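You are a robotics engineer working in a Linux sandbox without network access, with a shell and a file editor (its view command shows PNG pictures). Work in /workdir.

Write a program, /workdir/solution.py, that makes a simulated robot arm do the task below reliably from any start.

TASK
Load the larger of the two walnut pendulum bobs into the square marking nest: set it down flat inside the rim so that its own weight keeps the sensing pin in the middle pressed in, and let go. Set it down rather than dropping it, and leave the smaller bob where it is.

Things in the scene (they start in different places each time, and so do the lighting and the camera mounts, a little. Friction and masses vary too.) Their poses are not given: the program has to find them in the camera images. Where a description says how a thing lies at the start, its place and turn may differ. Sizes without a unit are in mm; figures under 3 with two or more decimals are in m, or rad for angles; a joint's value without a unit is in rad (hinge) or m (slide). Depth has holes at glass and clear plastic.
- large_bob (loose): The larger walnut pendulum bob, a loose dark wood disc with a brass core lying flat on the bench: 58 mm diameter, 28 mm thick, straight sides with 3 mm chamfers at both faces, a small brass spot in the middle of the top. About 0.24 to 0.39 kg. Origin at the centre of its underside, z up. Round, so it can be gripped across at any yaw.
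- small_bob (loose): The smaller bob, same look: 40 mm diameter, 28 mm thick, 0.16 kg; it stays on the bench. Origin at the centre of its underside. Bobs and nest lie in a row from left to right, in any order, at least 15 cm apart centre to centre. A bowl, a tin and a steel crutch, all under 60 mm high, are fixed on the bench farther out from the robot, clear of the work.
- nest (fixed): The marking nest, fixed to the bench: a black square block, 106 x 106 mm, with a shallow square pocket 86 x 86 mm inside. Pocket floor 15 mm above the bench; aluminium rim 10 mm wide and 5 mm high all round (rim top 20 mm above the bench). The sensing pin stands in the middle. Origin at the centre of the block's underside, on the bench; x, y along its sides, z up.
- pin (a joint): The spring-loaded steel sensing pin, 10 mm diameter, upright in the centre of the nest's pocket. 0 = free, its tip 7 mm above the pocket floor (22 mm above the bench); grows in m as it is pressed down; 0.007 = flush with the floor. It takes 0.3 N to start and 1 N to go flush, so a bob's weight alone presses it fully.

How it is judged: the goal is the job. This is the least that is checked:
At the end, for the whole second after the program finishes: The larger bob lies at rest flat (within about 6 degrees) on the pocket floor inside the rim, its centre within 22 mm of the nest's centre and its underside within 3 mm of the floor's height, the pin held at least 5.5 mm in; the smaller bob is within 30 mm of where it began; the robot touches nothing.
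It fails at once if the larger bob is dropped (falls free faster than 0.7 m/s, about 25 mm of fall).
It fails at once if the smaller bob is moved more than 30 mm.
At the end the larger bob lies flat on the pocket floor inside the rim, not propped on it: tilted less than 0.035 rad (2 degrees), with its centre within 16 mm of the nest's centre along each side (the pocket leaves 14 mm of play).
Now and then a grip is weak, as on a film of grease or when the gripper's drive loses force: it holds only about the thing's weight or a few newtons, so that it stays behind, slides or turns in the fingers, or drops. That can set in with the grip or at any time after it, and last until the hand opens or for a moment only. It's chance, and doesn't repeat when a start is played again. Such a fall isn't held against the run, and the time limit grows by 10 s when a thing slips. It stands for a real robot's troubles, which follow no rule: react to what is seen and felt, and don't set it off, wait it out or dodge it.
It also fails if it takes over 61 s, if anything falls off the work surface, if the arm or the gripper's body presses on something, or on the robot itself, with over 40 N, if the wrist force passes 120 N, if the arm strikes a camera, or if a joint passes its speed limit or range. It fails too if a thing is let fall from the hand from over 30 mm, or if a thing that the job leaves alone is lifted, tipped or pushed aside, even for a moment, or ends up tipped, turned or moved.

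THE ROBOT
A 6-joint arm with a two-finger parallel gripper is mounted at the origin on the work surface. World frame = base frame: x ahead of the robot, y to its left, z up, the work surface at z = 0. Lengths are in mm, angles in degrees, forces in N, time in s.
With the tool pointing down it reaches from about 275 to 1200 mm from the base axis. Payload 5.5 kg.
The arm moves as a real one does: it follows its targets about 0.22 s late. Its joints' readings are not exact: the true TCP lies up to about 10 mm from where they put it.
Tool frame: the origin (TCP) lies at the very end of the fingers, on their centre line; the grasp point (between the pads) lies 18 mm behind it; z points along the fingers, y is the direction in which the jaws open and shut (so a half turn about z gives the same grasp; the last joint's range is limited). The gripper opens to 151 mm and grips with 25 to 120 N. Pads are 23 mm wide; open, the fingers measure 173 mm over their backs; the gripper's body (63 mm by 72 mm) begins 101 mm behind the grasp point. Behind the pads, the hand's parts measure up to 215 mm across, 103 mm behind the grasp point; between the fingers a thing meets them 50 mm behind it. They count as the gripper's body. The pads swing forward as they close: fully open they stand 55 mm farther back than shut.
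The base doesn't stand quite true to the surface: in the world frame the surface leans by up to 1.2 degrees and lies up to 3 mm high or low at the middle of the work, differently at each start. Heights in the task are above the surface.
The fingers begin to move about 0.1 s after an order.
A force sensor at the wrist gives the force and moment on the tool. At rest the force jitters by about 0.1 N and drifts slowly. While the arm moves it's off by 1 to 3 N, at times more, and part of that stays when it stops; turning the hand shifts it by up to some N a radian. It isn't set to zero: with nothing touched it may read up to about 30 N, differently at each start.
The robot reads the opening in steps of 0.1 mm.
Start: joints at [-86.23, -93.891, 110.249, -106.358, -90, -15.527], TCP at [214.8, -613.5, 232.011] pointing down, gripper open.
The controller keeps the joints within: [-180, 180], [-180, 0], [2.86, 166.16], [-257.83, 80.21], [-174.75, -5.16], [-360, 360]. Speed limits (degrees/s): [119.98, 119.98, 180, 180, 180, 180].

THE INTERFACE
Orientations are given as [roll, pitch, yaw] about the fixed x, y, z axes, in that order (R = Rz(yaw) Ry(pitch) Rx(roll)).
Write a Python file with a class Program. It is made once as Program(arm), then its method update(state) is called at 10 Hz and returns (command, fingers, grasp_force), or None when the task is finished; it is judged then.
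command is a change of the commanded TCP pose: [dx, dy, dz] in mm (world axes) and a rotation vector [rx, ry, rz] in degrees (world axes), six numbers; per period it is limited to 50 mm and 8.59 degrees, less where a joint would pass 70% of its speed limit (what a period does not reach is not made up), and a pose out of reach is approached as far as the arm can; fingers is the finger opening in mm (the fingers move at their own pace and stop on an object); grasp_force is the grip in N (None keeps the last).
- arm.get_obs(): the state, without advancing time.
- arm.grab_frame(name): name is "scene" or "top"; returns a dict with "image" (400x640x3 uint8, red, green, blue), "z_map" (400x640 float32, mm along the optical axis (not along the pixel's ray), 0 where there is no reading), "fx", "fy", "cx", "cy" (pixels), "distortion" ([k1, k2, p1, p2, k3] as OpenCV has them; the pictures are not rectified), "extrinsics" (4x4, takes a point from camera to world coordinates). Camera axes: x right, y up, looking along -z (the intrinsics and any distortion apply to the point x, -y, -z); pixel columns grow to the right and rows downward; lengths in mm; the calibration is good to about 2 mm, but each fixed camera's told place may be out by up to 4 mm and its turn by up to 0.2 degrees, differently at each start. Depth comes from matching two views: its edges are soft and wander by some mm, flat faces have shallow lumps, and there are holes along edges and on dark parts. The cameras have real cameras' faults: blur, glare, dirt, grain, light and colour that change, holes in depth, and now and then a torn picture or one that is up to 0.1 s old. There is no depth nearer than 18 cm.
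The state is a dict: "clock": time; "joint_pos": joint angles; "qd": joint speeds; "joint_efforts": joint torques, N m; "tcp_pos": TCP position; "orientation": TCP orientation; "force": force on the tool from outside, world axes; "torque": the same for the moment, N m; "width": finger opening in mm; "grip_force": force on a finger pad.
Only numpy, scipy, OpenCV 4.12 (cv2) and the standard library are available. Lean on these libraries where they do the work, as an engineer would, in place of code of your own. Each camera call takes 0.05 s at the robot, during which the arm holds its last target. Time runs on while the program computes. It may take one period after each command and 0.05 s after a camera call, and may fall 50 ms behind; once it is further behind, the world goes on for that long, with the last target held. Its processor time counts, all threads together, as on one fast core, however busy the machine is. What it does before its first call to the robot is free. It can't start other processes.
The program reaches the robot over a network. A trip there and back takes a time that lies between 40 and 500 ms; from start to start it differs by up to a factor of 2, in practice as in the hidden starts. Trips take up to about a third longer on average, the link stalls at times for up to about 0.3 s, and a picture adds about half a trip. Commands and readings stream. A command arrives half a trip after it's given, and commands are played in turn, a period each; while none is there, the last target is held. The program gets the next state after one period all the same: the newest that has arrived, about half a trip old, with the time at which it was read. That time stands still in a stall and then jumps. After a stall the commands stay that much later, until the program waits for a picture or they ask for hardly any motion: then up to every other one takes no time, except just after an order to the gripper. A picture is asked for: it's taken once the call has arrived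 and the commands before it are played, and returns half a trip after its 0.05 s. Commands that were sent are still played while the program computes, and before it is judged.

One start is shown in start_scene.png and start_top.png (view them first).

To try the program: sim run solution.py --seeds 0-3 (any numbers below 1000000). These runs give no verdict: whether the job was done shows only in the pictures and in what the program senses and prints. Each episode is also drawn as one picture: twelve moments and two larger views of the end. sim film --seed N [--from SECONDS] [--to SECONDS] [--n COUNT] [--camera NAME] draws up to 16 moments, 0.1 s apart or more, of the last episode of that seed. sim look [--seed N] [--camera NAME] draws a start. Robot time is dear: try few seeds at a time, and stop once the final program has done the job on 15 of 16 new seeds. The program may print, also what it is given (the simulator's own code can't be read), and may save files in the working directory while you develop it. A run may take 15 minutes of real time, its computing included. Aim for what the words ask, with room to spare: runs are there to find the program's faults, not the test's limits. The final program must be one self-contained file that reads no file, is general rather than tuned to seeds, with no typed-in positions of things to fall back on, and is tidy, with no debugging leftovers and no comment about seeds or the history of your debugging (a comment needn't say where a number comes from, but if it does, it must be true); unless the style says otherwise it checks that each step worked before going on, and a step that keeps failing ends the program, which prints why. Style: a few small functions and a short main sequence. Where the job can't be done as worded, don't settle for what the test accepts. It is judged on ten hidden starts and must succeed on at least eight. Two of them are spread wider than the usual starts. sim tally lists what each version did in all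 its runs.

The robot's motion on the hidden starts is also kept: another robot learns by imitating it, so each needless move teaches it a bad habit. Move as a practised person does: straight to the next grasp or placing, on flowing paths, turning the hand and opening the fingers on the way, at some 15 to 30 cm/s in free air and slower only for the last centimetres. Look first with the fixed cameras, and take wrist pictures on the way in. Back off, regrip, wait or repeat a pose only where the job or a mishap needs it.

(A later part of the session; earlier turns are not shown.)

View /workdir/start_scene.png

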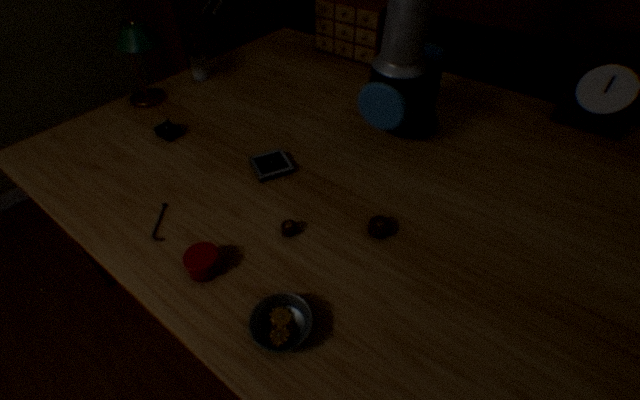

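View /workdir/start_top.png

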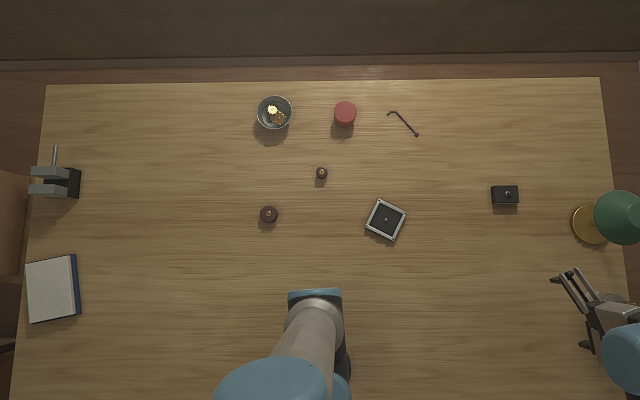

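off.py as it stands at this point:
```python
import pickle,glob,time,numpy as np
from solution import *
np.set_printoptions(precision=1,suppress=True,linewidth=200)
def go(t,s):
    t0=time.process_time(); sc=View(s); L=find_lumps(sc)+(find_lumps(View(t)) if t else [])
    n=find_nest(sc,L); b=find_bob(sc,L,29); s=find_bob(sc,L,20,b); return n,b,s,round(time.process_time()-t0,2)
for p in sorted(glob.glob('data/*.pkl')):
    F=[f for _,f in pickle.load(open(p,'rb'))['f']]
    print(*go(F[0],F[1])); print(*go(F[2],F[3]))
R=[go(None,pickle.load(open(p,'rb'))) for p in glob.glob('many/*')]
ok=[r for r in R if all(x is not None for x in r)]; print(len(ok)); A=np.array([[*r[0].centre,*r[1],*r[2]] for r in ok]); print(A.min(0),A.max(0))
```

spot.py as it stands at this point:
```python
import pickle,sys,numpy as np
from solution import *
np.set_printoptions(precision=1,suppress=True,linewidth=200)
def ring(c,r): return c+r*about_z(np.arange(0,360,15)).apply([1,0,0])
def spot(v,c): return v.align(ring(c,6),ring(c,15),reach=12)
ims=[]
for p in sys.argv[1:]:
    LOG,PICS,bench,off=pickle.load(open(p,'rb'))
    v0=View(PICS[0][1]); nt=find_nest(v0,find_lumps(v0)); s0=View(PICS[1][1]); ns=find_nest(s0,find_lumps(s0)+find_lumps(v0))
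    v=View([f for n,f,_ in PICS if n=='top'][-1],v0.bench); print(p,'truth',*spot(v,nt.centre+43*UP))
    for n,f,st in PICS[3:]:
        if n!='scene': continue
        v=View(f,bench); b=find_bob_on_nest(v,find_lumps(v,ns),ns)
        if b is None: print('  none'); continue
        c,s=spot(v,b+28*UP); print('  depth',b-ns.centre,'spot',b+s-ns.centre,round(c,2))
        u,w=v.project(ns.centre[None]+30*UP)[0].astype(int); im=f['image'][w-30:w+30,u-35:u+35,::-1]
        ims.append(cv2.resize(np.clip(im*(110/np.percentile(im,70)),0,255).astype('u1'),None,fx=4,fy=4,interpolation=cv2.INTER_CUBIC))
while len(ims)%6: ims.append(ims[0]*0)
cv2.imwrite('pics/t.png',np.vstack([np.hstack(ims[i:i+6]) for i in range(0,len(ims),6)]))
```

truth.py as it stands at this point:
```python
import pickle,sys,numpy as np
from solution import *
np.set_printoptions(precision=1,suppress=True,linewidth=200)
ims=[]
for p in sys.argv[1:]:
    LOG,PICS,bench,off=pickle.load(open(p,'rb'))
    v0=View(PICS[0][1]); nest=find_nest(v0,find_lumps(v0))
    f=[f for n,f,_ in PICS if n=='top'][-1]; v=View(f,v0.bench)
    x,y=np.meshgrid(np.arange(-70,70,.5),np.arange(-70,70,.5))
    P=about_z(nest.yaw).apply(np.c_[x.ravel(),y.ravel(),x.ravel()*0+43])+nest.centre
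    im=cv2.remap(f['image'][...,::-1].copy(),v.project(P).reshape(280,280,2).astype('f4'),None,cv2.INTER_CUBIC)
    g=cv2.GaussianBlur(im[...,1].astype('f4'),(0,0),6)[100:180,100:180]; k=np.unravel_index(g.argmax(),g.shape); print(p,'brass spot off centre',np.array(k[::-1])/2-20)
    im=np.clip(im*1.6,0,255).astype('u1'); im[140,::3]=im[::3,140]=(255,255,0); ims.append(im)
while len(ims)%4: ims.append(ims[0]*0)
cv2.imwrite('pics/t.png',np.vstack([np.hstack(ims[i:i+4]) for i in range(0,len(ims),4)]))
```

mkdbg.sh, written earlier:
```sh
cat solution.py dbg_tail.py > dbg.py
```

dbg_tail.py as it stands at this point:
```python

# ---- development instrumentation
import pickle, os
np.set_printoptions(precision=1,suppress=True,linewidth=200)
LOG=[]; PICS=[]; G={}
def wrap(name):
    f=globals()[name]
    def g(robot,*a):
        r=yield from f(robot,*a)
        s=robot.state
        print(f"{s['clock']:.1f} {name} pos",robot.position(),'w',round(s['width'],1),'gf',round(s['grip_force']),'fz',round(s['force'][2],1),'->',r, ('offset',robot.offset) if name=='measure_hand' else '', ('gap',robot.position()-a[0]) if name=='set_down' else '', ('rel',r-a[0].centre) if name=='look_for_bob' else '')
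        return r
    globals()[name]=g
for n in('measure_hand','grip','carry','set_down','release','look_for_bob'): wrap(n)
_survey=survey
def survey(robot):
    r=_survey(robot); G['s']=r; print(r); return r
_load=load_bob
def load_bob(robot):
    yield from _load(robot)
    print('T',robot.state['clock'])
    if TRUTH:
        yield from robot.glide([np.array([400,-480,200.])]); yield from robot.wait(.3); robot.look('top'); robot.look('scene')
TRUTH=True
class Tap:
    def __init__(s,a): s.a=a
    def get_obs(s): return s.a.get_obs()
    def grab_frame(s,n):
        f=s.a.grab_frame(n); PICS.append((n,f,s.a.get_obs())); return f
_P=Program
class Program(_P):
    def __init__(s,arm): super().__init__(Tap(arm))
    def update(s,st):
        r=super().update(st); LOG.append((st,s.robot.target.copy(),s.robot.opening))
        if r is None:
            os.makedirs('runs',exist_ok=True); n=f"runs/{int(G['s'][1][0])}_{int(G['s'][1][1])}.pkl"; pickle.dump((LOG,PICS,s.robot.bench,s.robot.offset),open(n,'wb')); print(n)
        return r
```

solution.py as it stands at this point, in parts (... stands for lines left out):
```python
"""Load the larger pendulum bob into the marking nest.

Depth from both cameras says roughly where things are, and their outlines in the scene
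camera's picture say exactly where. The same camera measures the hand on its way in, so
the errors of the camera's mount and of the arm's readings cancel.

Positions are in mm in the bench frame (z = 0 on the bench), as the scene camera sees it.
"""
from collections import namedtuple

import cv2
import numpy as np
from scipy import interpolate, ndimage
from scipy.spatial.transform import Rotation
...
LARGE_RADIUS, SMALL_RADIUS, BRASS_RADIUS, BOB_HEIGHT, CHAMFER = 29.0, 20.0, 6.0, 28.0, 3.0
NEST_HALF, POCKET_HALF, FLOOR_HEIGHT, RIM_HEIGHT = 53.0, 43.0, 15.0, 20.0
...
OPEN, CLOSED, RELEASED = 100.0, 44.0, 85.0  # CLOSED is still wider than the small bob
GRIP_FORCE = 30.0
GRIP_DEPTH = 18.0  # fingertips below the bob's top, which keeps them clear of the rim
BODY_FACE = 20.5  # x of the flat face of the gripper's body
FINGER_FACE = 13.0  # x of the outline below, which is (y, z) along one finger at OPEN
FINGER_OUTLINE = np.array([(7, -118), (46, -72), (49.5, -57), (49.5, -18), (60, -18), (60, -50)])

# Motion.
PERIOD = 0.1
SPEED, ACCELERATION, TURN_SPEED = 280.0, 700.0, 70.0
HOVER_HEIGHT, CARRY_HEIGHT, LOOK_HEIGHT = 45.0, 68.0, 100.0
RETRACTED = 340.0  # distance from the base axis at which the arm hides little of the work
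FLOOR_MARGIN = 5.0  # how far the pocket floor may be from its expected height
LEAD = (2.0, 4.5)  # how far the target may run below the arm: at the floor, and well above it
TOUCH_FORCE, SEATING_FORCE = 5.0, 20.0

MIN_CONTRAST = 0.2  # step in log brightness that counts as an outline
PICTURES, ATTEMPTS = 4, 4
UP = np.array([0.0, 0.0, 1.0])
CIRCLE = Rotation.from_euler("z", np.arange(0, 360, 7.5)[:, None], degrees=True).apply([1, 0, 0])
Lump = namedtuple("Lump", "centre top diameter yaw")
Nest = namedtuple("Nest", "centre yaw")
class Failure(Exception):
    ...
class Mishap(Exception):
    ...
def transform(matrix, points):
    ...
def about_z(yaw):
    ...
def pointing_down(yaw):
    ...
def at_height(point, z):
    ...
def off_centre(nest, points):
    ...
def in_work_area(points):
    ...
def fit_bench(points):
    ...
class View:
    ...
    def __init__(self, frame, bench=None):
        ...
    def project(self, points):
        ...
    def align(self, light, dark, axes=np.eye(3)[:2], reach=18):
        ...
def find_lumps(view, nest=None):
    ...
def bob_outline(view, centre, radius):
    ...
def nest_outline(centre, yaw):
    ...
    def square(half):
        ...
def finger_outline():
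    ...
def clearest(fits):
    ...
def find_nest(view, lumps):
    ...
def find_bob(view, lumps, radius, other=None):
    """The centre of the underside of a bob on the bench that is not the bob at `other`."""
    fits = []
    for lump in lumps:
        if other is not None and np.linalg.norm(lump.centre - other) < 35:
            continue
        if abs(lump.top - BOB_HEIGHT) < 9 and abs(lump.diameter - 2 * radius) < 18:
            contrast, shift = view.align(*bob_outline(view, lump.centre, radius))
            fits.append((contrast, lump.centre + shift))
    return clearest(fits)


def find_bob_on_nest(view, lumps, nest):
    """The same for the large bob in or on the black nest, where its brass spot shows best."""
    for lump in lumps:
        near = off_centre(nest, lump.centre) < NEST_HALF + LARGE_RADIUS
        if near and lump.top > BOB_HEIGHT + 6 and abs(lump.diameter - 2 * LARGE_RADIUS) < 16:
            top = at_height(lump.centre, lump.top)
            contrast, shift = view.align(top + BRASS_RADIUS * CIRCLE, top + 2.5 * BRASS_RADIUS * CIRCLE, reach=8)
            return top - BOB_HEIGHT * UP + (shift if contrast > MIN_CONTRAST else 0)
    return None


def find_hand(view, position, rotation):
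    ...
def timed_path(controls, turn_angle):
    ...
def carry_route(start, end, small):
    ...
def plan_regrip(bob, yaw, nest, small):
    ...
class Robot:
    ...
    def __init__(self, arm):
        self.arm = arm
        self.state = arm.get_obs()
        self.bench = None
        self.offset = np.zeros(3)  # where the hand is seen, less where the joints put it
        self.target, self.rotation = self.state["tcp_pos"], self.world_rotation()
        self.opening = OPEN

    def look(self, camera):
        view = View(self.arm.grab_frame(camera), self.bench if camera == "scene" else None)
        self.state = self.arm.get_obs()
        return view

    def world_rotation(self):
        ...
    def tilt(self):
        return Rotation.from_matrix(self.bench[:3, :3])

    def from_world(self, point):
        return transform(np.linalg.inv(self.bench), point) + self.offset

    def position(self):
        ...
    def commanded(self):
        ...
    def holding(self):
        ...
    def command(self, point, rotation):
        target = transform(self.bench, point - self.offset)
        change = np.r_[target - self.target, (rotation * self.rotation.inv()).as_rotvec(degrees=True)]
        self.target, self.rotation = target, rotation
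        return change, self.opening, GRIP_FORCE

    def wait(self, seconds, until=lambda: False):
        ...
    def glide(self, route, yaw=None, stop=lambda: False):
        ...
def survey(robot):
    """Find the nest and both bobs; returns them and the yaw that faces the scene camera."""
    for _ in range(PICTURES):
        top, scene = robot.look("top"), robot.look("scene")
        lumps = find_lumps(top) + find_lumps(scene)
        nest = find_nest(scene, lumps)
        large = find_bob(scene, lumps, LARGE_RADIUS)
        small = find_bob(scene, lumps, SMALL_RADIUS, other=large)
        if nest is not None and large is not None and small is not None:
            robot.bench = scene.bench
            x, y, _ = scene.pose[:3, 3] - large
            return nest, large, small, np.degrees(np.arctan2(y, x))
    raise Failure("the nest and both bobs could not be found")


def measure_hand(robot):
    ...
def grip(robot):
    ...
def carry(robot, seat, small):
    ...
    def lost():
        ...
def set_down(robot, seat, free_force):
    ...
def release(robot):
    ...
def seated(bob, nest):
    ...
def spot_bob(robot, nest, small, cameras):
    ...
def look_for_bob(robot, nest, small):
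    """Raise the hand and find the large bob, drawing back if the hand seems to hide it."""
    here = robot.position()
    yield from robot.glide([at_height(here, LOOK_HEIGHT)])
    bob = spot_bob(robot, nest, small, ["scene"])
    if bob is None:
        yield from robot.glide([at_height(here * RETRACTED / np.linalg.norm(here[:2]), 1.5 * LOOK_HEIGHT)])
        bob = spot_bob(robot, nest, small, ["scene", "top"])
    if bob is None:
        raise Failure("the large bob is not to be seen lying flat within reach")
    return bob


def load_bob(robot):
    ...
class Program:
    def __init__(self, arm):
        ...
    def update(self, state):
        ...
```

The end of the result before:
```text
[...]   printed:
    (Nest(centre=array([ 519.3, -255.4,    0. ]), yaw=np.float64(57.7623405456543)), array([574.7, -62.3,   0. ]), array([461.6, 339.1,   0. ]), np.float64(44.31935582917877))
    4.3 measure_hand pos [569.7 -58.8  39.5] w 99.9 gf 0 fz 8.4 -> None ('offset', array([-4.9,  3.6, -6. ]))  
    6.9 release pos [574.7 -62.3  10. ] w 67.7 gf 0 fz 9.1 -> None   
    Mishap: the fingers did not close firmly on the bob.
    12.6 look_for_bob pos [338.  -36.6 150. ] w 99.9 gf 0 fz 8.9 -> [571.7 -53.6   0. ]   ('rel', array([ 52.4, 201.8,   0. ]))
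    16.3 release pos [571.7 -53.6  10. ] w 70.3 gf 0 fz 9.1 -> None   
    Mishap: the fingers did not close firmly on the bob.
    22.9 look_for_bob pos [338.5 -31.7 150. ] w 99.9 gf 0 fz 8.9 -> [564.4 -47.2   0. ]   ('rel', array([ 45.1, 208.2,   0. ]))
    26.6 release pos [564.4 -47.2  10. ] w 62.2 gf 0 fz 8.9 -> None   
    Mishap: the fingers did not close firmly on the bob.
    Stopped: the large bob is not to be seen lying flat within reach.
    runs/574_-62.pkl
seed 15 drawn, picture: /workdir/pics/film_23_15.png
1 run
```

```bash
cd /workdir; python3 - <<'E'
import pickle,numpy as np
from solution import *
np.set_printoptions(precision=1,suppress=True,linewidth=200)
ims=[]
for p in('574_-62','614_-1','637_320'):
  LOG,PICS,bench,off=pickle.load(open(f'/workdir/runs/{p}.pkl','rb'))
  print(p,bench)
  for s,t,w in LOG:
    if p!='637_320' and 4.8<s['clock']<6.7: print(round(s['clock'],2),t,s['tcp_pos'],s['force'],w,round(s['width'],1),round(s['grip_force']))
  for n,f,st in PICS[2:4]:
    v=View(f,bench); T=np.eye(4); T[:3,:3]=Rotation.from_euler('xyz',st['orientation'],degrees=True).as_matrix();T[:3,3]=st['tcp_pos']; T=np.linalg.inv(v.bench)@T; T[:3,3]+=off
    y,z=np.meshgrid(np.arange(-110,110,.5),np.arange(-240,120,.5))
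    G=np.dstack([y*0+13,y,z]); uv=v.project(transform(T,G.reshape(-1,3))).reshape(*y.shape,2).astype('f4')
    im=cv2.remap(f['image'][...,::-1].copy(),uv,None,cv2.INTER_CUBIC); im=np.clip(im*(130/np.median(im)),0,255).astype('u1')
    for sg in(1,-1): cv2.polylines(im,[(FINGER_OUTLINE*[2*sg,2]+[220,480]).astype('i4')],False,(0,255,0))
    ims.append(im)
cv2.imwrite('pics/h.png',np.hstack(ims[:3]+ims[4:5]))
E
```

View /workdir/pics/h.png

View /workdir/pics/film_23_15.png

```text
574_-62 [[ 1.  -0.  -0.   0. ]
 [-0.   1.  -0.   0. ]
 [ 0.   0.   1.  -7.7]
 [ 0.   0.   0.   1. ]]
4.81 [579.5 -66.2   9.8] [578.  -65.4  28.7] [-4.7 -3.8  8.6] 100.0 99.9 0
4.89 [579.5 -66.2   9.8] [578.6 -65.8  23.3] [-3.8 -4.5  8.9] 44.0 99.9 0
4.98 [579.5 -66.2   9.8] [579.  -66.1  18.2] [-5.1 -4.5  8.3] 44.0 99.9 0
5.11 [579.5 -66.2   9.8] [579.3 -66.1  13.3] [-5.2 -4.7  9.1] 44.0 99.9 0
5.17 [579.5 -66.2   9.8] [579.3 -66.1  12. ] [-4.5 -4.3  8.9] 44.0 99.9 0
5.29 [579.5 -66.2   9.8] [579.4 -66.2  10.5] [-5.  -4.2  8.5] 44.0 89.7 0
5.4 [579.5 -66.2   9.8] [579.5 -66.2  10.1] [-4.9 -4.2  8.6] 44.0 72.4 0
5.51 [579.5 -66.2   9.8] [579.6 -66.3  10. ] [-4.3 -4.5  9.2] 44.0 55.1 0
5.61 [579.5 -66.2   9.8] [579.5 -66.3   9.9] [-5.2 -4.2  8.4] 44.0 44.1 0
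5.68 [579.5 -66.2   9.8] [579.5 -66.2   9.8] [-4.9 -4.3  8.7] 44.0 44.0 0
5.8 [579.5 -66.2   9.8] [579.5 -66.2   9.8] [-4.9 -4.1  8.7] 44.0 44.0 0
5.91 [579.5 -66.2   9.8] [579.5 -66.2   9.8] [-5.1 -4.2  8.9] 44.0 44.0 0
6.0 [579.5 -66.2   9.8] [579.5 -66.2   9.8] [-5.1 -4.   8.9] 44.0 44.0 0
6.1 [579.5 -66.2   9.8] [579.5 -66.2   9.8] [-5.1 -4.3  8.6] 44.0 44.0 0
6.21 [579.5 -66.2   9.8] [579.5 -66.2   9.8] [-4.9 -4.   9. ] 44.0 44.0 0
6.3 [579.5 -66.2   9.8] [579.5 -66.2   9.8] [-5.2 -4.1  8.9] 44.0 44.0 0
6.4 [579.5 -66.2   9.8] [579.5 -66.2   9.8] [-5.  -4.2  8.8] 85.0 44.0 0
6.51 [579.5 -66.2   9.8] [579.5 -66.2   9.8] [-5.  -4.2  8.8] 85.0 44.0 0
6.57 [579.5 -66.2   9.8] [579.5 -66.2   9.8] [-5.1 -4.   8.8] 85.0 44.0 0
6.57 [579.5 -66.2   9.8] [579.5 -66.2   9.8] [-5.1 -4.   8.8] 85.0 44.0 0
6.57 [579.5 -66.2   9.8] [579.5 -66.2   9.8] [-5.1 -4.   8.8] 85.0 44.0 0
614_-1 [[ 1.  -0.   0.   0. ]
 [-0.   1.   0.   0. ]
 [-0.  -0.   1.  -1.3]
 [ 0.   0.   0.   1. ]]
4.88 [618.1  -6.9  15.5] [614.6  -2.   41.2] [10.5 -2.1 11.4] 100.0 99.9 0
4.95 [618.1  -7.   13.2] [615.3  -2.8  39.9] [11.2 -2.5 12.2] 100.0 99.9 0
5.04 [618.1  -7.   13.2] [616.4  -4.2  36.6] [11.8 -2.3 11.9] 100.0 99.9 0
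5.17 [618.1  -7.   13.2] [617.4  -5.7  28.8] [11.2 -1.9 12.8] 44.0 99.9 0
5.28 [618.1  -7.   13.2] [617.8  -6.4  22.3] [10.9 -1.9 10.7] 44.0 99.9 0
5.38 [618.1  -7.   13.2] [617.9  -6.7  17.5] [10.8 -2.3 11. ] 44.0 99.9 0
5.48 [618.1  -7.   13.2] [618.   -6.8  15.1] [10.9 -2.1 11.2] 44.0 99.9 0
5.58 [618.1  -7.   13.2] [618.1  -6.9  14. ] [11.  -1.7 11.2] 44.0 85.7 0
5.69 [618.1  -7.   13.2] [618.1  -6.9  13.5] [11.2 -1.7 11.4] 44.0 68.3 0
5.77 [618.1  -7.   13.2] [618.3  -7.1  13.5] [ 1.2  2.1 46.4] 62 56.7 23
5.88 [618.1  -7.   13.2] [618.6  -7.1  13.8] [ 7.5 -0.8 23.6] 62 56.3 30
5.97 [618.1  -7.   13.2] [618.7  -7.1  13.8] [ 7.1 -0.9 24.1] 62 56.3 30
6.09 [618.1  -7.   13.2] [618.7  -7.1  13.8] [12.9 -2.3 10.8] 62 56.9 16
6.19 [617.9  -6.5  20.2] [618.2  -7.   13.3] [10.6 -1.8 11.3] 62 62.0 0
6.28 [616.   -3.   33.5] [618.1  -7.   13.2] [10.9 -1.9 11.5] 62 62.0 0
6.35 [609.5   8.5  49.5] [618.1  -7.   13.2] [10.6 -1.8 11.5] 62 62.0 0
6.48 [597.2  30.2  62. ] [618.   -6.9  13.4] [10.9 -2.2 10.9] 44.0 62.0 0
6.58 [583.6  53.9  68. ] [617.8  -6.6  16. ] [11.  -2.2 10.5] 44.0 62.0 0
6.68 [569.7  78.1  70.4] [617.   -5.   23.1] [12.7 -4.2  8.4] 44.0 62.0 1
637_320 [[ 1.   0.  -0.   0. ]
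 [ 0.   1.   0.   0. ]
 [ 0.  -0.   1.  -6.7]
 [ 0.   0.   0.   1. ]]
```

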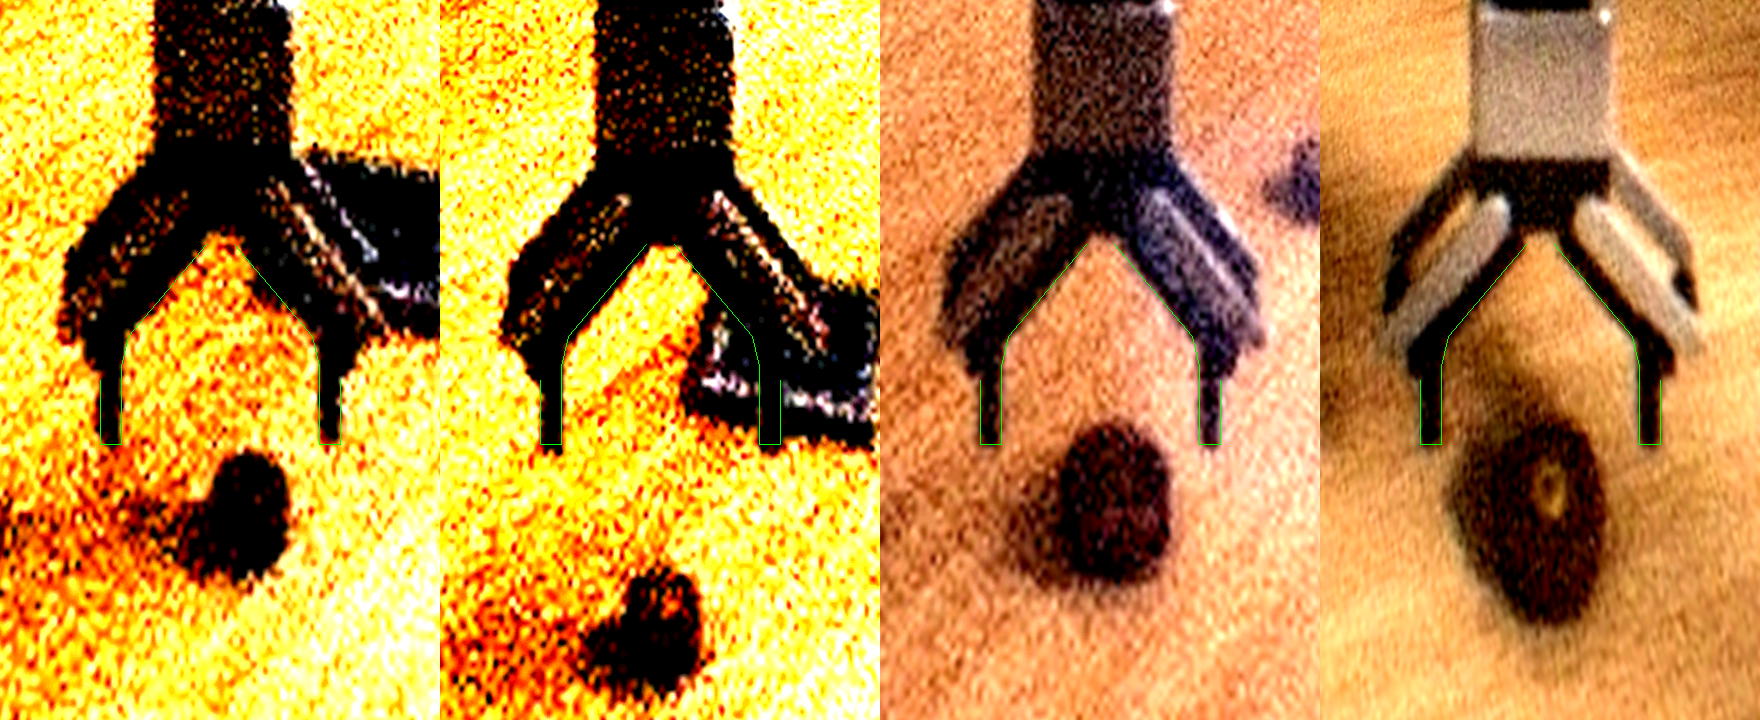

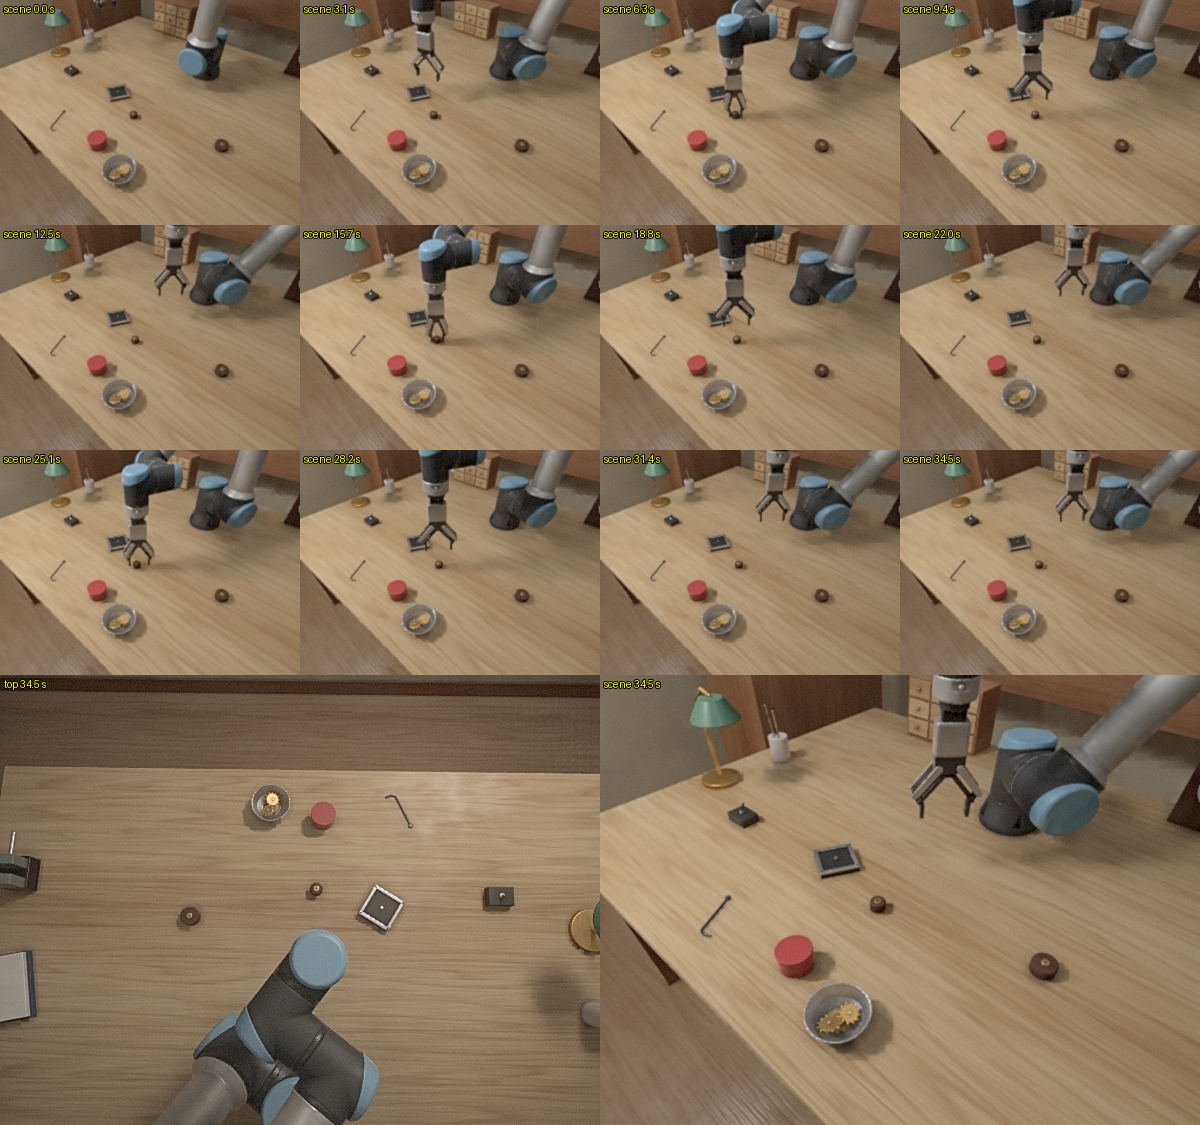

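```bash
cd /workdir; cat > size.py <<'E'
import pickle,sys,glob,numpy as np
from solution import *
np.set_printoptions(precision=2,suppress=True,linewidth=200)
P=[[x[1] for x in pickle.load(open(p,'rb'))[1][:2]] for p in sorted(glob.glob('runs/*'))]+[[f for _,f in pickle.load(open(p,'rb'))['f'][:2]] for p in sorted(glob.glob('data/*'))]
cv2.imwrite('pics/h.png',np.hstack([P[0][0]['image'],np.clip(P[0][1]['image']*4.,0,255).astype('u1')])[...,::-1])
for t,s in P:
    t,s=View(t),View(s); print()
    for l in find_lumps(t)+find_lumps(s):
        if l.diameter<85: print(l.centre[:2].round(),round(l.top),round(l.diameter),*[np.array([v.align(*bob_outline(v,l.centre,r))[0] for r in(20,29)]) for v in(t,s)])
E
python3 size.py
```

View /workdir/pics/h.png

```text

[800. -65.] 53 73 [0.14 0.13] [0.29 0.29]
[578. -70.] 26 34 [0.61 0.26] [0.68 0.56]
[473. 345.] 30 53 [0.2  0.55] [0.37 0.47]
[578. -69.] 26 42 [0.62 0.27] [0.69 0.54]
[801. -73.] 50 77 [0.14 0.13] [0.37 0.29]
[473. 338.] 30 58 [0.2  0.55] [0.37 0.47]

[834. -50.] 52 67 [0.15 0.14] [0.13 0.29]
[614.  -9.] 29 53 [0.25 0.75] [0.45 0.93]
[ 559. -244.] 25 38 [0.61 0.22] [0.58 0.3 ]
[ 557. -248.] 24 42 [0.61 0.23] [0.58 0.3 ]
[615.  -6.] 27 57 [0.25 0.75] [0.45 0.93]
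[841. -44.] 52 78 [0.13 0.14] [0.36 0.29]

[833. -71.] 53 71 [0.09 0.09] [0.43 0.43]
[635. 320.] 28 61 [0.21 0.49] [0.53 1.2 ]
[ 611. -287.] 26 38 [0.34 0.22] [0.97 0.51]
[ 620. -295.] 27 19 [0.34 0.22] [0.97 0.51]
[843. -78.] 51 79 [0.09 0.11] [0.41 0.43]
[634. 318.] 27 55 [0.21 0.49] [0.52 1.2 ]

[567. -45.] 29 50 [0.24 0.48] [0.45 1.16]
[ 564. -284.] 30 32 [0.67 0.24] [0.82 0.36]
[ 560. -291.] 25 40 [0.67 0.24] [0.82 0.36]
[560. -49.] 31 52 [0.24 0.49] [0.45 1.16]

[824. -31.] 50 73 [0.11 0.12] [0.26 0.31]
[546. 113.] 29 49 [0.2  0.45] [0.34 0.84]
[ 453. -253.] 25 36 [0.43 0.17] [0.68 0.29]
[ 445. -251.] 24 41 [0.44 0.17] [0.68 0.29]
[545. 113.] 26 56 [0.2  0.45] [0.34 0.84]
[823. -31.] 51 79 [0.11 0.12] [0.27 0.31]

[497. 265.] 26 34 [0.58 0.2 ] [0.95 0.41]
[491. 116.] 30 51 [0.21 0.48] [0.42 0.93]
[485. 121.] 28 52 [0.22 0.49] [0.42 0.93]
[489. 269.] 29 35 [0.57 0.19] [0.96 0.41]
[841. -71.] 51 80 [0.11 0.13] [0.25 0.33]

[ 796. -129.] 51 68 [0.17 0.16] [0.27 0.46]
[ 564. -220.] 26 35 [0.42 0.22] [0.86 0.49]
[548. 119.] 28 56 [0.24 0.44] [0.53 1.13]
[ 564. -224.] 24 40 [0.42 0.22] [0.86 0.49]
[554. 113.] 27 57 [0.24 0.44] [0.52 1.14]
[ 798. -130.] 51 78 [0.16 0.16] [0.3  0.46]

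[823. -51.] 53 70 [0.15 0.14] [0.36 0.49]
[ 571. -287.] 29 53 [0.18 0.48] [0.69 1.16]
[446. -25.] 28 32 [0.53 0.2 ] [1.24 0.47]
[ 581. -292.] 29 53 [0.18 0.48] [0.67 1.16]
[454. -28.] 27 38 [0.53 0.21] [1.24 0.47]
[833. -52.] 52 75 [0.14 0.16] [0.49 0.49]

[ 846. -115.] 51 71 [0.1  0.11] [0.27 0.35]
[587.  92.] 25 53 [0.18 0.41] [0.42 1.09]
[575. 286.] 25 34 [0.45 0.22] [1.14 0.54]
[587.  93.] 28 52 [0.18 0.41] [0.42 1.09]
[572. 292.] 29 36 [0.45 0.22] [1.14 0.54]
```

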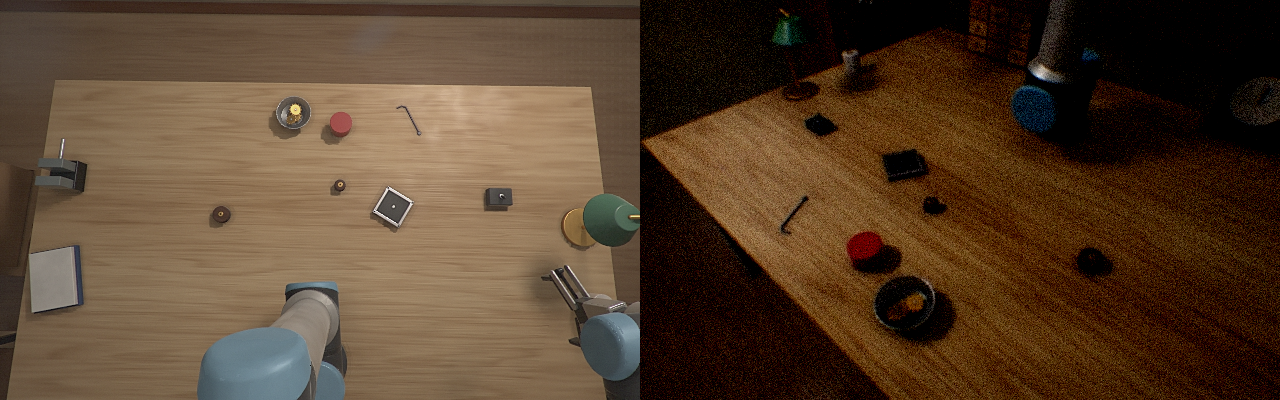

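```bash
cd /workdir; python3 - <<'E'
s=open('solution.py').read()
def rep(a,b):
    global s
    assert s.count(a)==1,a
    s=s.replace(a,b)
rep('''Depth from both cameras says roughly where things are, and their outlines in the scene
camera's picture say exactly where. The same camera measures the hand on its way in, so
the errors of the camera's mount and of the arm's readings cancel.
''','''Depth says roughly where things are, and their outlines in the top picture say exactly
where, and which bob is which. That layout is registered to the scene camera, which also
measures the hand on its way in, so the errors of the mounts and of the arm's readings cancel.
''')
rep('''    """The centre of the underside of a bob on the bench that is not the bob at `other`."""
''','''    """The centre of the underside of the bob of this size on the bench, not the one at `other`."""
    wrong_radius = LARGE_RADIUS + SMALL_RADIUS - radius
''')
rep('''            fits.append((contrast, lump.centre + shift))
''','''            if contrast > view.align(*bob_outline(view, lump.centre, wrong_radius))[0]:
                fits.append((contrast, lump.centre + shift))
''')
rep("shift if contrast > MIN_CONTRAST else 0","shift if contrast > 2 * MIN_CONTRAST else 0")
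rep("        self.bench = None\n","        self.benches = {}  # per camera: from the bench frame to the world as that camera tells it\n")
rep('''self.bench if camera == "scene" else None)''','''self.benches.get(camera))''')
rep("self.bench[:3, :3])",'self.benches["scene"][:3, :3])')
rep("np.linalg.inv(self.bench), point)",'np.linalg.inv(self.benches["scene"]), point)')
rep("transform(self.bench, point - self.offset)",'transform(self.benches["scene"], point - self.offset)')
a=s.index("        nest = find_nest(scene");b=s.index('    raise Failure("the nest and')
s=s[:a]+'''        nest = find_nest(top, lumps)
        large, small = find_bob(top, lumps, LARGE_RADIUS), find_bob(top, lumps, SMALL_RADIUS)
        if nest is None or large is None or small is None:
            continue
        outlines = (nest_outline(*nest), bob_outline(scene, large, LARGE_RADIUS),
                    bob_outline(scene, small, SMALL_RADIUS))
        contrast, shift = scene.align(*np.concatenate(outlines, axis=1))
        if contrast > MIN_CONTRAST:
            top.bench[:3, 3] -= shift
            robot.benches = {"top": top.bench, "scene": scene.bench}
            x, y, _ = scene.pose[:3, 3] - large
            return Nest(nest.centre + shift, nest.yaw), large + shift, small + shift, np.degrees(np.arctan2(y, x))
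'''+s[b:]
rep('["scene", "top"])','["top", "scene"])')
open('solution.py','w').write(s)
E
sed -i 's/s.robot.bench,/s.robot.benches["scene"],/' dbg_tail.py
cat > off.py <<'E'
import pickle,glob,time,numpy as np
from solution import *
np.set_printoptions(precision=1,suppress=True,linewidth=200)
class R:
    def __init__(s,t,c): s.f={'top':t,'scene':c}
    def look(s,n): return View(s.f[n])
P=[[x[1] for x in pickle.load(open(p,'rb'))[1][:2]] for p in sorted(glob.glob('runs/*'))]
for p in sorted(glob.glob('data/*')):
    F=[f for _,f in pickle.load(open(p,'rb'))['f']]; P+=[F[:2],F[2:4]]
for t,c in P:
    t0=time.process_time(); n,b,s,y=survey(R(t,c)); t0=time.process_time()-t0; v=View(c)
    o=[nest_outline(*n),bob_outline(v,b,29),bob_outline(v,s,20)]
    print(n.centre[:2],b[:2],s[:2],round(t0,2),'local',[(round(float(a),2),d[:2]) for a,d in (v.align(*k) for k in o)])
LOG=pickle.load(open('/workdir/runs/614_-1.pkl','rb'))[0]
for s,t,w in LOG:
    if 12.7<s['clock']<16.5: print(round(s['clock'],2),t,s['tcp_pos'],s['force'],w,round(s['width'],1),round(s['grip_force']))
E
python3 off.py
```

```text
[ 509.8 -251.2] [473.1 340.6] [581.7 -66.3] 0.13 local [(0.45, array([ 9.5, -4. ])), (0.47, array([0.5, 0. ])), (0.69, array([ 0.5, -2. ]))]
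[385.8 396. ] [613.6  -0.9] [ 560.4 -237.8] 0.12 local [(1.0, array([-1. ,  1.5])), (0.93, array([ 0.5, -1. ])), (0.58, array([ 0.5, -4.5]))]
[626.  109.3] [636.9 320.7] [ 614.6 -285.4] 0.11 local [(1.66, array([-0.5,  0.5])), (1.2, array([1. , 0.5])), (0.97, array([ 0., -2.]))]
[549.9 245.8] [557.9 -47.4] [ 561.8 -288.3] 0.12 local [(1.35, array([-1.,  2.])), (1.16, array([0., 0.])), (0.82, array([ 0. , -1.5]))]
[549.5 246.1] [557.3 -46.9] [ 561. -288.] 0.12 local [(1.44, array([-1. ,  0.5])), (1.07, array([0.5, 0. ])), (0.96, array([ 0., -1.]))]
[580.9 -76.1] [548.2 114.7] [ 451.6 -250.2] 0.12 local [(1.11, array([0.5, 0. ])), (0.84, array([-0.5, -0.5])), (0.68, array([1. , 0.5]))]
[580.8 -76.4] [548.3 114.8] [ 451.2 -250.6] 0.12 local [(1.09, array([0., 0.])), (0.85, array([-1. , -0.5])), (0.72, array([1.5, 1.5]))]
[ 586.5 -230.1] [483.1 119.9] [490.7 272.4] 0.12 local [(1.33, array([-1.5, -1. ])), (0.93, array([2., 0.])), (0.95, array([ 0. , -0.5]))]
[ 586.4 -230.3] [483.2 120.2] [490.3 272. ] 0.12 local [(1.32, array([-1.5, -1. ])), (0.96, array([ 2. , -0.5])), (1.01, array([1., 0.]))]
[537.2 -62. ] [556.4 114.8] [ 569.9 -225.5] 0.12 local [(1.15, array([ 0. , -0.5])), (1.14, array([0., 0.])), (0.85, array([-1. ,  3.5]))]
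[537.4 -61.9] [555.9 115.4] [ 570.1 -225. ] 0.12 local [(1.19, array([ 0. , -0.5])), (1.14, array([ 0.5, -0.5])), (0.87, array([-1.,  3.]))]
[546.9 256. ] [ 576.9 -287.9] [450.9 -24. ] 0.12 local [(1.82, array([-0.5, -0.5])), (1.16, array([0.5, 2. ])), (1.24, array([ 0.5, -0.5]))]
[546.9 255.7] [ 576.9 -288. ] [451.3 -24.4] 0.12 local [(1.79, array([-0.5, -0.5])), (1.19, array([0.5, 1.5])), (1.21, array([0.5, 0. ]))]
[ 554.7 -143. ] [589.8  94.7] [577.3 291.9] 0.12 local [(1.27, array([ 0.5, -1.5])), (1.09, array([ 0.5, -1. ])), (1.14, array([-1.5,  1. ]))]
[ 555. -143.] [589.8  94.1] [577.6 291.3] 0.12 local [(1.37, array([ 0.5, -2. ])), (1.08, array([0. , 0.5])), (1.17, array([-1.5,  1.5]))]
12.72 [388.9 392.6  43.2] [413.4 351.8  64.4] [11.1 -1.4  7.4] 44.0 56.0 32
12.82 [388.9 392.6  43.2] [403.8 367.7  60.7] [10.  -0.9  8.2] 44.0 56.0 32
12.89 [388.9 392.6  43.2] [398.6 376.3  57.7] [9.3 0.1 8.2] 44.0 56.0 32
13.02 [388.9 392.6  43.2] [393.1 385.4  52.5] [ 9.6 -2.2  8.2] 44.0 56.0 32
13.1 [388.9 392.6  43.2] [391.  388.7  49.2] [10.2 -1.7  7.8] 44.0 56.0 32
13.21 [388.9 392.6  42.1] [389.5 390.9  45.8] [11.1 -1.7  8.3] 44.0 56.0 32
13.32 [388.9 392.6  40.9] [388.9 391.9  44.1] [10.8 -1.9  8.4] 44.0 56.0 32
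13.43 [388.9 392.6  39.8] [388.7 392.3  43.4] [11.1 -1.8  8.6] 44.0 56.0 32
13.53 [388.9 392.6  38.7] [388.7 392.4  43.1] [11.5 -1.8  9.1] 44.0 56.0 32
13.62 [388.9 392.6  38.1] [388.7 392.5  42.6] [11.  -1.9  8.9] 44.0 56.0 32
13.72 [388.9 392.6  37.4] [388.7 392.5  41.9] [11.  -2.   8.8] 44.0 56.0 32
13.82 [388.9 392.6  36.3] [388.7 392.5  40.8] [11.2 -1.9  8.6] 44.0 56.0 32
13.93 [388.9 392.6  35.2] [388.6 392.5  39.7] [11.2 -2.1  9. ] 44.0 56.0 32
14.03 [388.9 392.6  34.3] [388.6 392.5  38.8] [10.9 -1.8  8.5] 44.0 56.0 32
14.11 [388.9 392.6  33.7] [388.6 392.5  38.2] [11.1 -2.2  8.9] 44.0 56.0 32
14.2 [388.9 392.6  32.9] [388.6 392.5  37.4] [11.3 -1.6  8.6] 44.0 56.0 32
14.33 [388.9 392.5  31.8] [388.6 392.5  36.1] [10.8 -1.8  8.5] 44.0 56.0 32
14.43 [388.9 392.5  31. ] [388.6 392.4  35.2] [10.9 -1.7  8.4] 44.0 56.0 32
14.53 [388.9 392.5  30.3] [388.6 392.4  34.3] [10.6 -1.5  8.4] 44.0 56.0 32
14.61 [388.9 392.5  29.8] [388.6 392.4  33.7] [10.8 -1.7  8.4] 44.0 56.0 32
14.71 [388.8 392.5  29.2] [388.6 392.4  32.8] [10.7 -1.9  9. ] 44.0 56.0 32
14.82 [388.8 392.5  28.4] [388.6 392.4  31.9] [11.  -1.6  9. ] 44.0 56.0 32
14.93 [388.8 392.5  27.8] [388.6 392.4  31. ] [11.  -2.2  9.3] 44.0 56.0 32
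14.98 [388.8 392.5  27.5] [388.6 392.4  30.6] [11.  -2.   9.5] 44.0 56.0 32
15.12 [388.8 392.5  26.9] [388.7 392.4  29.8] [10.9 -2.   9.4] 44.0 56.0 32
15.22 [388.8 392.5  26.3] [388.7 392.4  29. ] [10.9 -1.9  9.5] 44.0 56.0 32
15.32 [388.8 392.5  25.9] [388.7 392.4  28.4] [11.3 -2.   9.4] 44.0 56.0 32
15.42 [388.8 392.5  25.5] [388.7 392.4  27.9] [11.1 -2.2  9.6] 44.0 56.0 32
15.53 [388.8 392.5  25. ] [388.7 392.4  27.3] [11.  -2.4  9.9] 44.0 56.0 32
15.62 [388.8 392.5  24.6] [388.7 392.4  26.8] [10.9 -2.3  9.6] 44.0 56.0 32
15.71 [388.8 392.5  24.3] [388.7 392.4  26.4] [11.2 -2.5  9.7] 44.0 56.0 32
15.71 [388.8 392.5  24.3] [388.7 392.4  26.4] [11.2 -2.5  9.7] 44.0 56.0 32
15.71 [388.8 392.5  24.3] [388.7 392.4  26.4] [11.2 -2.5  9.7] 44.0 56.0 32
16.03 [388.8 392.5  25.9] [389.5 392.9  25.9] [ 6.1 -5.  31.3] 44.0 56.0 34
16.13 [388.8 392.5  25.9] [389.7 393.   25.8] [ 5.8 -5.3 34. ] 85.0 56.0 34
16.23 [388.8 392.5  25.9] [389.8 393.1  25.8] [ 5.3 -5.6 36.7] 85.0 56.0 34
16.32 [388.8 392.5  25.9] [389.9 393.1  25.8] [ 5.2 -5.3 37.7] 85.0 56.0 34
16.42 [388.8 392.5  25.9] [389.9 393.1  25.9] [10.  -2.  24.6] 85.0 56.0 33
```

```bash
cd /workdir; sed -i 's/LEAD = (2.0, 4.5)/LEAD = (2.4, 5.5)/' solution.py; sh mkdbg.sh
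mk(){ cp dbg.py $1; cat >> $1 <<E
_c,_s=carry,set_down
N=[0]
def shifted(seat):
    return seat+about_z(G['s'][0].yaw).apply($2) if N[0]==1 else seat
def carry(robot,seat,small):
    N[0]+=1
    return (yield from _c(robot,shifted(seat),small))
def set_down(robot,seat,f):
    return (yield from _s(robot,shifted(seat),f))
E
}
mk f2.py "[54,0,5]"; mk f1.py "[0,21,5]"
cp dbg.py f3.py; cat >> f3.py <<'E'
_c=carry
N=[0]
def carry(robot,seat,small):
    N[0]+=1
    g=_c(robot,seat,small)
    if N[0]>1: return (yield from g)
    k=0
    try:
      while True:   # emulate a slip on the way down into the pocket
        c=next(g)
        if k<2 and np.linalg.norm((robot.commanded()-seat)[:2])<9: k+=1; c=(c[0],64,c[2])
        yield c
    except StopIteration as e: return e.value
E
mkdir -p old; mv runs/* old; sim run f2.py --seeds 15 & sim run f1.py --seeds 17 & sim run f3.py --seeds 18 & wait; python3 spot.py runs/* | grep truth;  python3 truth.py runs/* >/dev/null
```

View /workdir/pics/t.png

```text
seed 17: ran (16.87 s, 0.27 s of it while the program computed)
  peaks (forces smoothed over 0.04 s; joint_speed as a share of its limit): {'wrist_N': 9.6, 'joint_speed': 0.34}
  printed:
    (Nest(centre=array([ 534.4, -246.4,    0. ]), yaw=np.float64(81.45792388916016)), array([542.2, 318.6,   0. ]), array([464.8,  20.2,   0. ]), np.float64(10.033153883664351))
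    5.2 measure_hand pos [539.9 319.5  43.4] w 99.9 gf 0 fz -7.8 -> None ('offset', array([-2.2,  1.1, -2. ]))  
    6.6 grip pos [542.6 318.7  10.4] w 56.5 gf 30 fz -1.0 -> None   
    9.3 carry pos [ 514.6 -228.6   56.7] w 55.9 gf 36 fz -11.5 -> -12.197433085012577   
    11.5 set_down pos [ 514.3 -243.7   30.6] w 55.9 gf 37 fz -4.1 -> None  ('gap', array([ 0.7, -0.3,  0.6])) 
    11.9 release pos [ 513.7 -243.4   30.4] w 68.9 gf 0 fz -7.5 -> None   
    13.0 look_for_bob pos [ 513.8 -243.5   97.6] w 84.9 gf 0 fz -7.8 -> [ 524.6 -239.5   16.6]   ('rel', array([-9.8,  6.9, 16.6]))
    The large bob is seated in the nest.
    T 12.9917
    runs/542_318.pkl
seed 17 drawn, picture: /workdir/pics/film_25_17.png
1 run
seed 18: ran (21.49 s, 0.42 s of it while the program computed)
  peaks (forces smoothed over 0.04 s; joint_speed as a share of its limit): {'wrist_N': 64.08, 'joint_speed': 0.36}
  printed:
    (Nest(centre=array([ 613.4, -268.3,    0. ]), yaw=np.float64(62.46329879760742)), array([507.1, 305.5,   0. ]), array([629.6, -14.6,   0. ]), np.float64(13.315719338243564))
    5.2 measure_hand pos [502.1 307.4  40.4] w 99.9 gf 0 fz 1.1 -> None ('offset', array([-4.9,  2.5, -5.5]))  
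    6.5 grip pos [507.5 305.6  10.5] w 56.2 gf 31 fz 8.3 -> None   
    9.3 carry pos [ 611.6 -257.1   52.9] w 60.3 gf 0 fz 1.4 -> -1.4856857484357224   
    Mishap: the bob slipped out of the fingers.
    11.0 look_for_bob pos [ 612.4 -262.2  100. ] w 99.9 gf 0 fz 1.3 -> [ 610.8 -252.3   15.5]   ('rel', array([-2.6, 16. , 15.5]))
    12.6 grip pos [ 611.2 -252.5   26. ] w 56.0 gf 32 fz 9.1 -> None   
    13.4 carry pos [ 612.9 -263.5   58. ] w 56.0 gf 32 fz -0.3 -> 0.5899462939633278   
    15.9 set_down pos [ 613.9 -268.7   26. ] w 56.0 gf 34 fz 20.1 -> None  ('gap', array([ 0.5, -0.4,  1. ])) 
    16.3 release pos [ 613.6 -268.4   25.5] w 67.7 gf 0 fz 1.2 -> None   
    17.5 look_for_bob pos [ 613.8 -268.5   97.7] w 84.9 gf 0 fz 1.1 -> [ 610.3 -267.3   13.8]   ('rel', array([-3.2,  1. , 13.8]))
    The large bob is seated in the nest.
    T 17.4583
    runs/507_305.pkl
seed 18 drawn, picture: /workdir/pics/film_26_18.png
1 run
seed 15: ran (24.17 s, 0.35 s of it while the program computed)
  peaks (forces smoothed over 0.04 s; joint_speed as a share of its limit): {'wrist_N': 28.27, 'joint_speed': 0.38}
  printed:
    (Nest(centre=array([ 510.3, -250.9,    0. ]), yaw=np.float64(57.7623405456543)), array([472.8, 340.4,   0. ]), array([581.5, -66.5,   0. ]), np.float64(6.926161727014172))
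    5.5 measure_hand pos [468.2 341.8  41.2] w 99.9 gf 0 fz 8.9 -> None ('offset', array([-4.7,  1.5, -4. ]))  
    6.9 grip pos [473.2 340.5  10.5] w 56.3 gf 30 fz 19.0 -> None   
    9.5 carry pos [ 531.7 -157.5   66.2] w 56.2 gf 32 fz 4.8 -> 5.735181651022945   
    12.0 set_down pos [ 539.4 -205.5   32.1] w 56.2 gf 34 fz 21.1 -> None  ('gap', array([ 0.3, -0.3,  2.1])) 
    12.4 release pos [ 539.7 -205.7   31.8] w 61.1 gf 0 fz 9.3 -> None   
    13.9 look_for_bob pos [ 539.7 -205.7   99.9] w 84.9 gf 0 fz 8.6 -> [ 555.9 -184.1    9.1]   ('rel', array([45.6, 66.8,  9.1]))
    15.6 grip pos [ 556.2 -184.1   19.5] w 56.8 gf 30 fz 17.5 -> None   
    16.6 carry pos [ 519.3 -238.4   61.1] w 56.7 gf 32 fz 5.6 -> 5.686947003888544   
    18.7 set_down pos [ 510.7 -251.6   28.9] w 56.7 gf 31 fz 17.0 -> None  ('gap', array([ 0.4, -0.6,  3.9])) 
    19.1 release pos [ 510.3 -251.    28.7] w 69.6 gf 0 fz 8.9 -> None   
    20.2 look_for_bob pos [ 510.5 -251.1   97.6] w 84.9 gf 0 fz 9.2 -> [ 511.  -255.5   11.7]   ('rel', array([ 0.7, -4.6, 11.7]))
    The large bob is seated in the nest.
    T 20.2417
    runs/472_340.pkl
seed 15 drawn, picture: /workdir/pics/film_24_15.png
1 run
runs/472_340.pkl truth 0.8368311 [-2. -1.  0.]
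runs/507_305.pkl truth 0.6546693 [-1.  1.  0.]
runs/542_318.pkl truth 0.60068035 [-11.5   5.    0. ]
```

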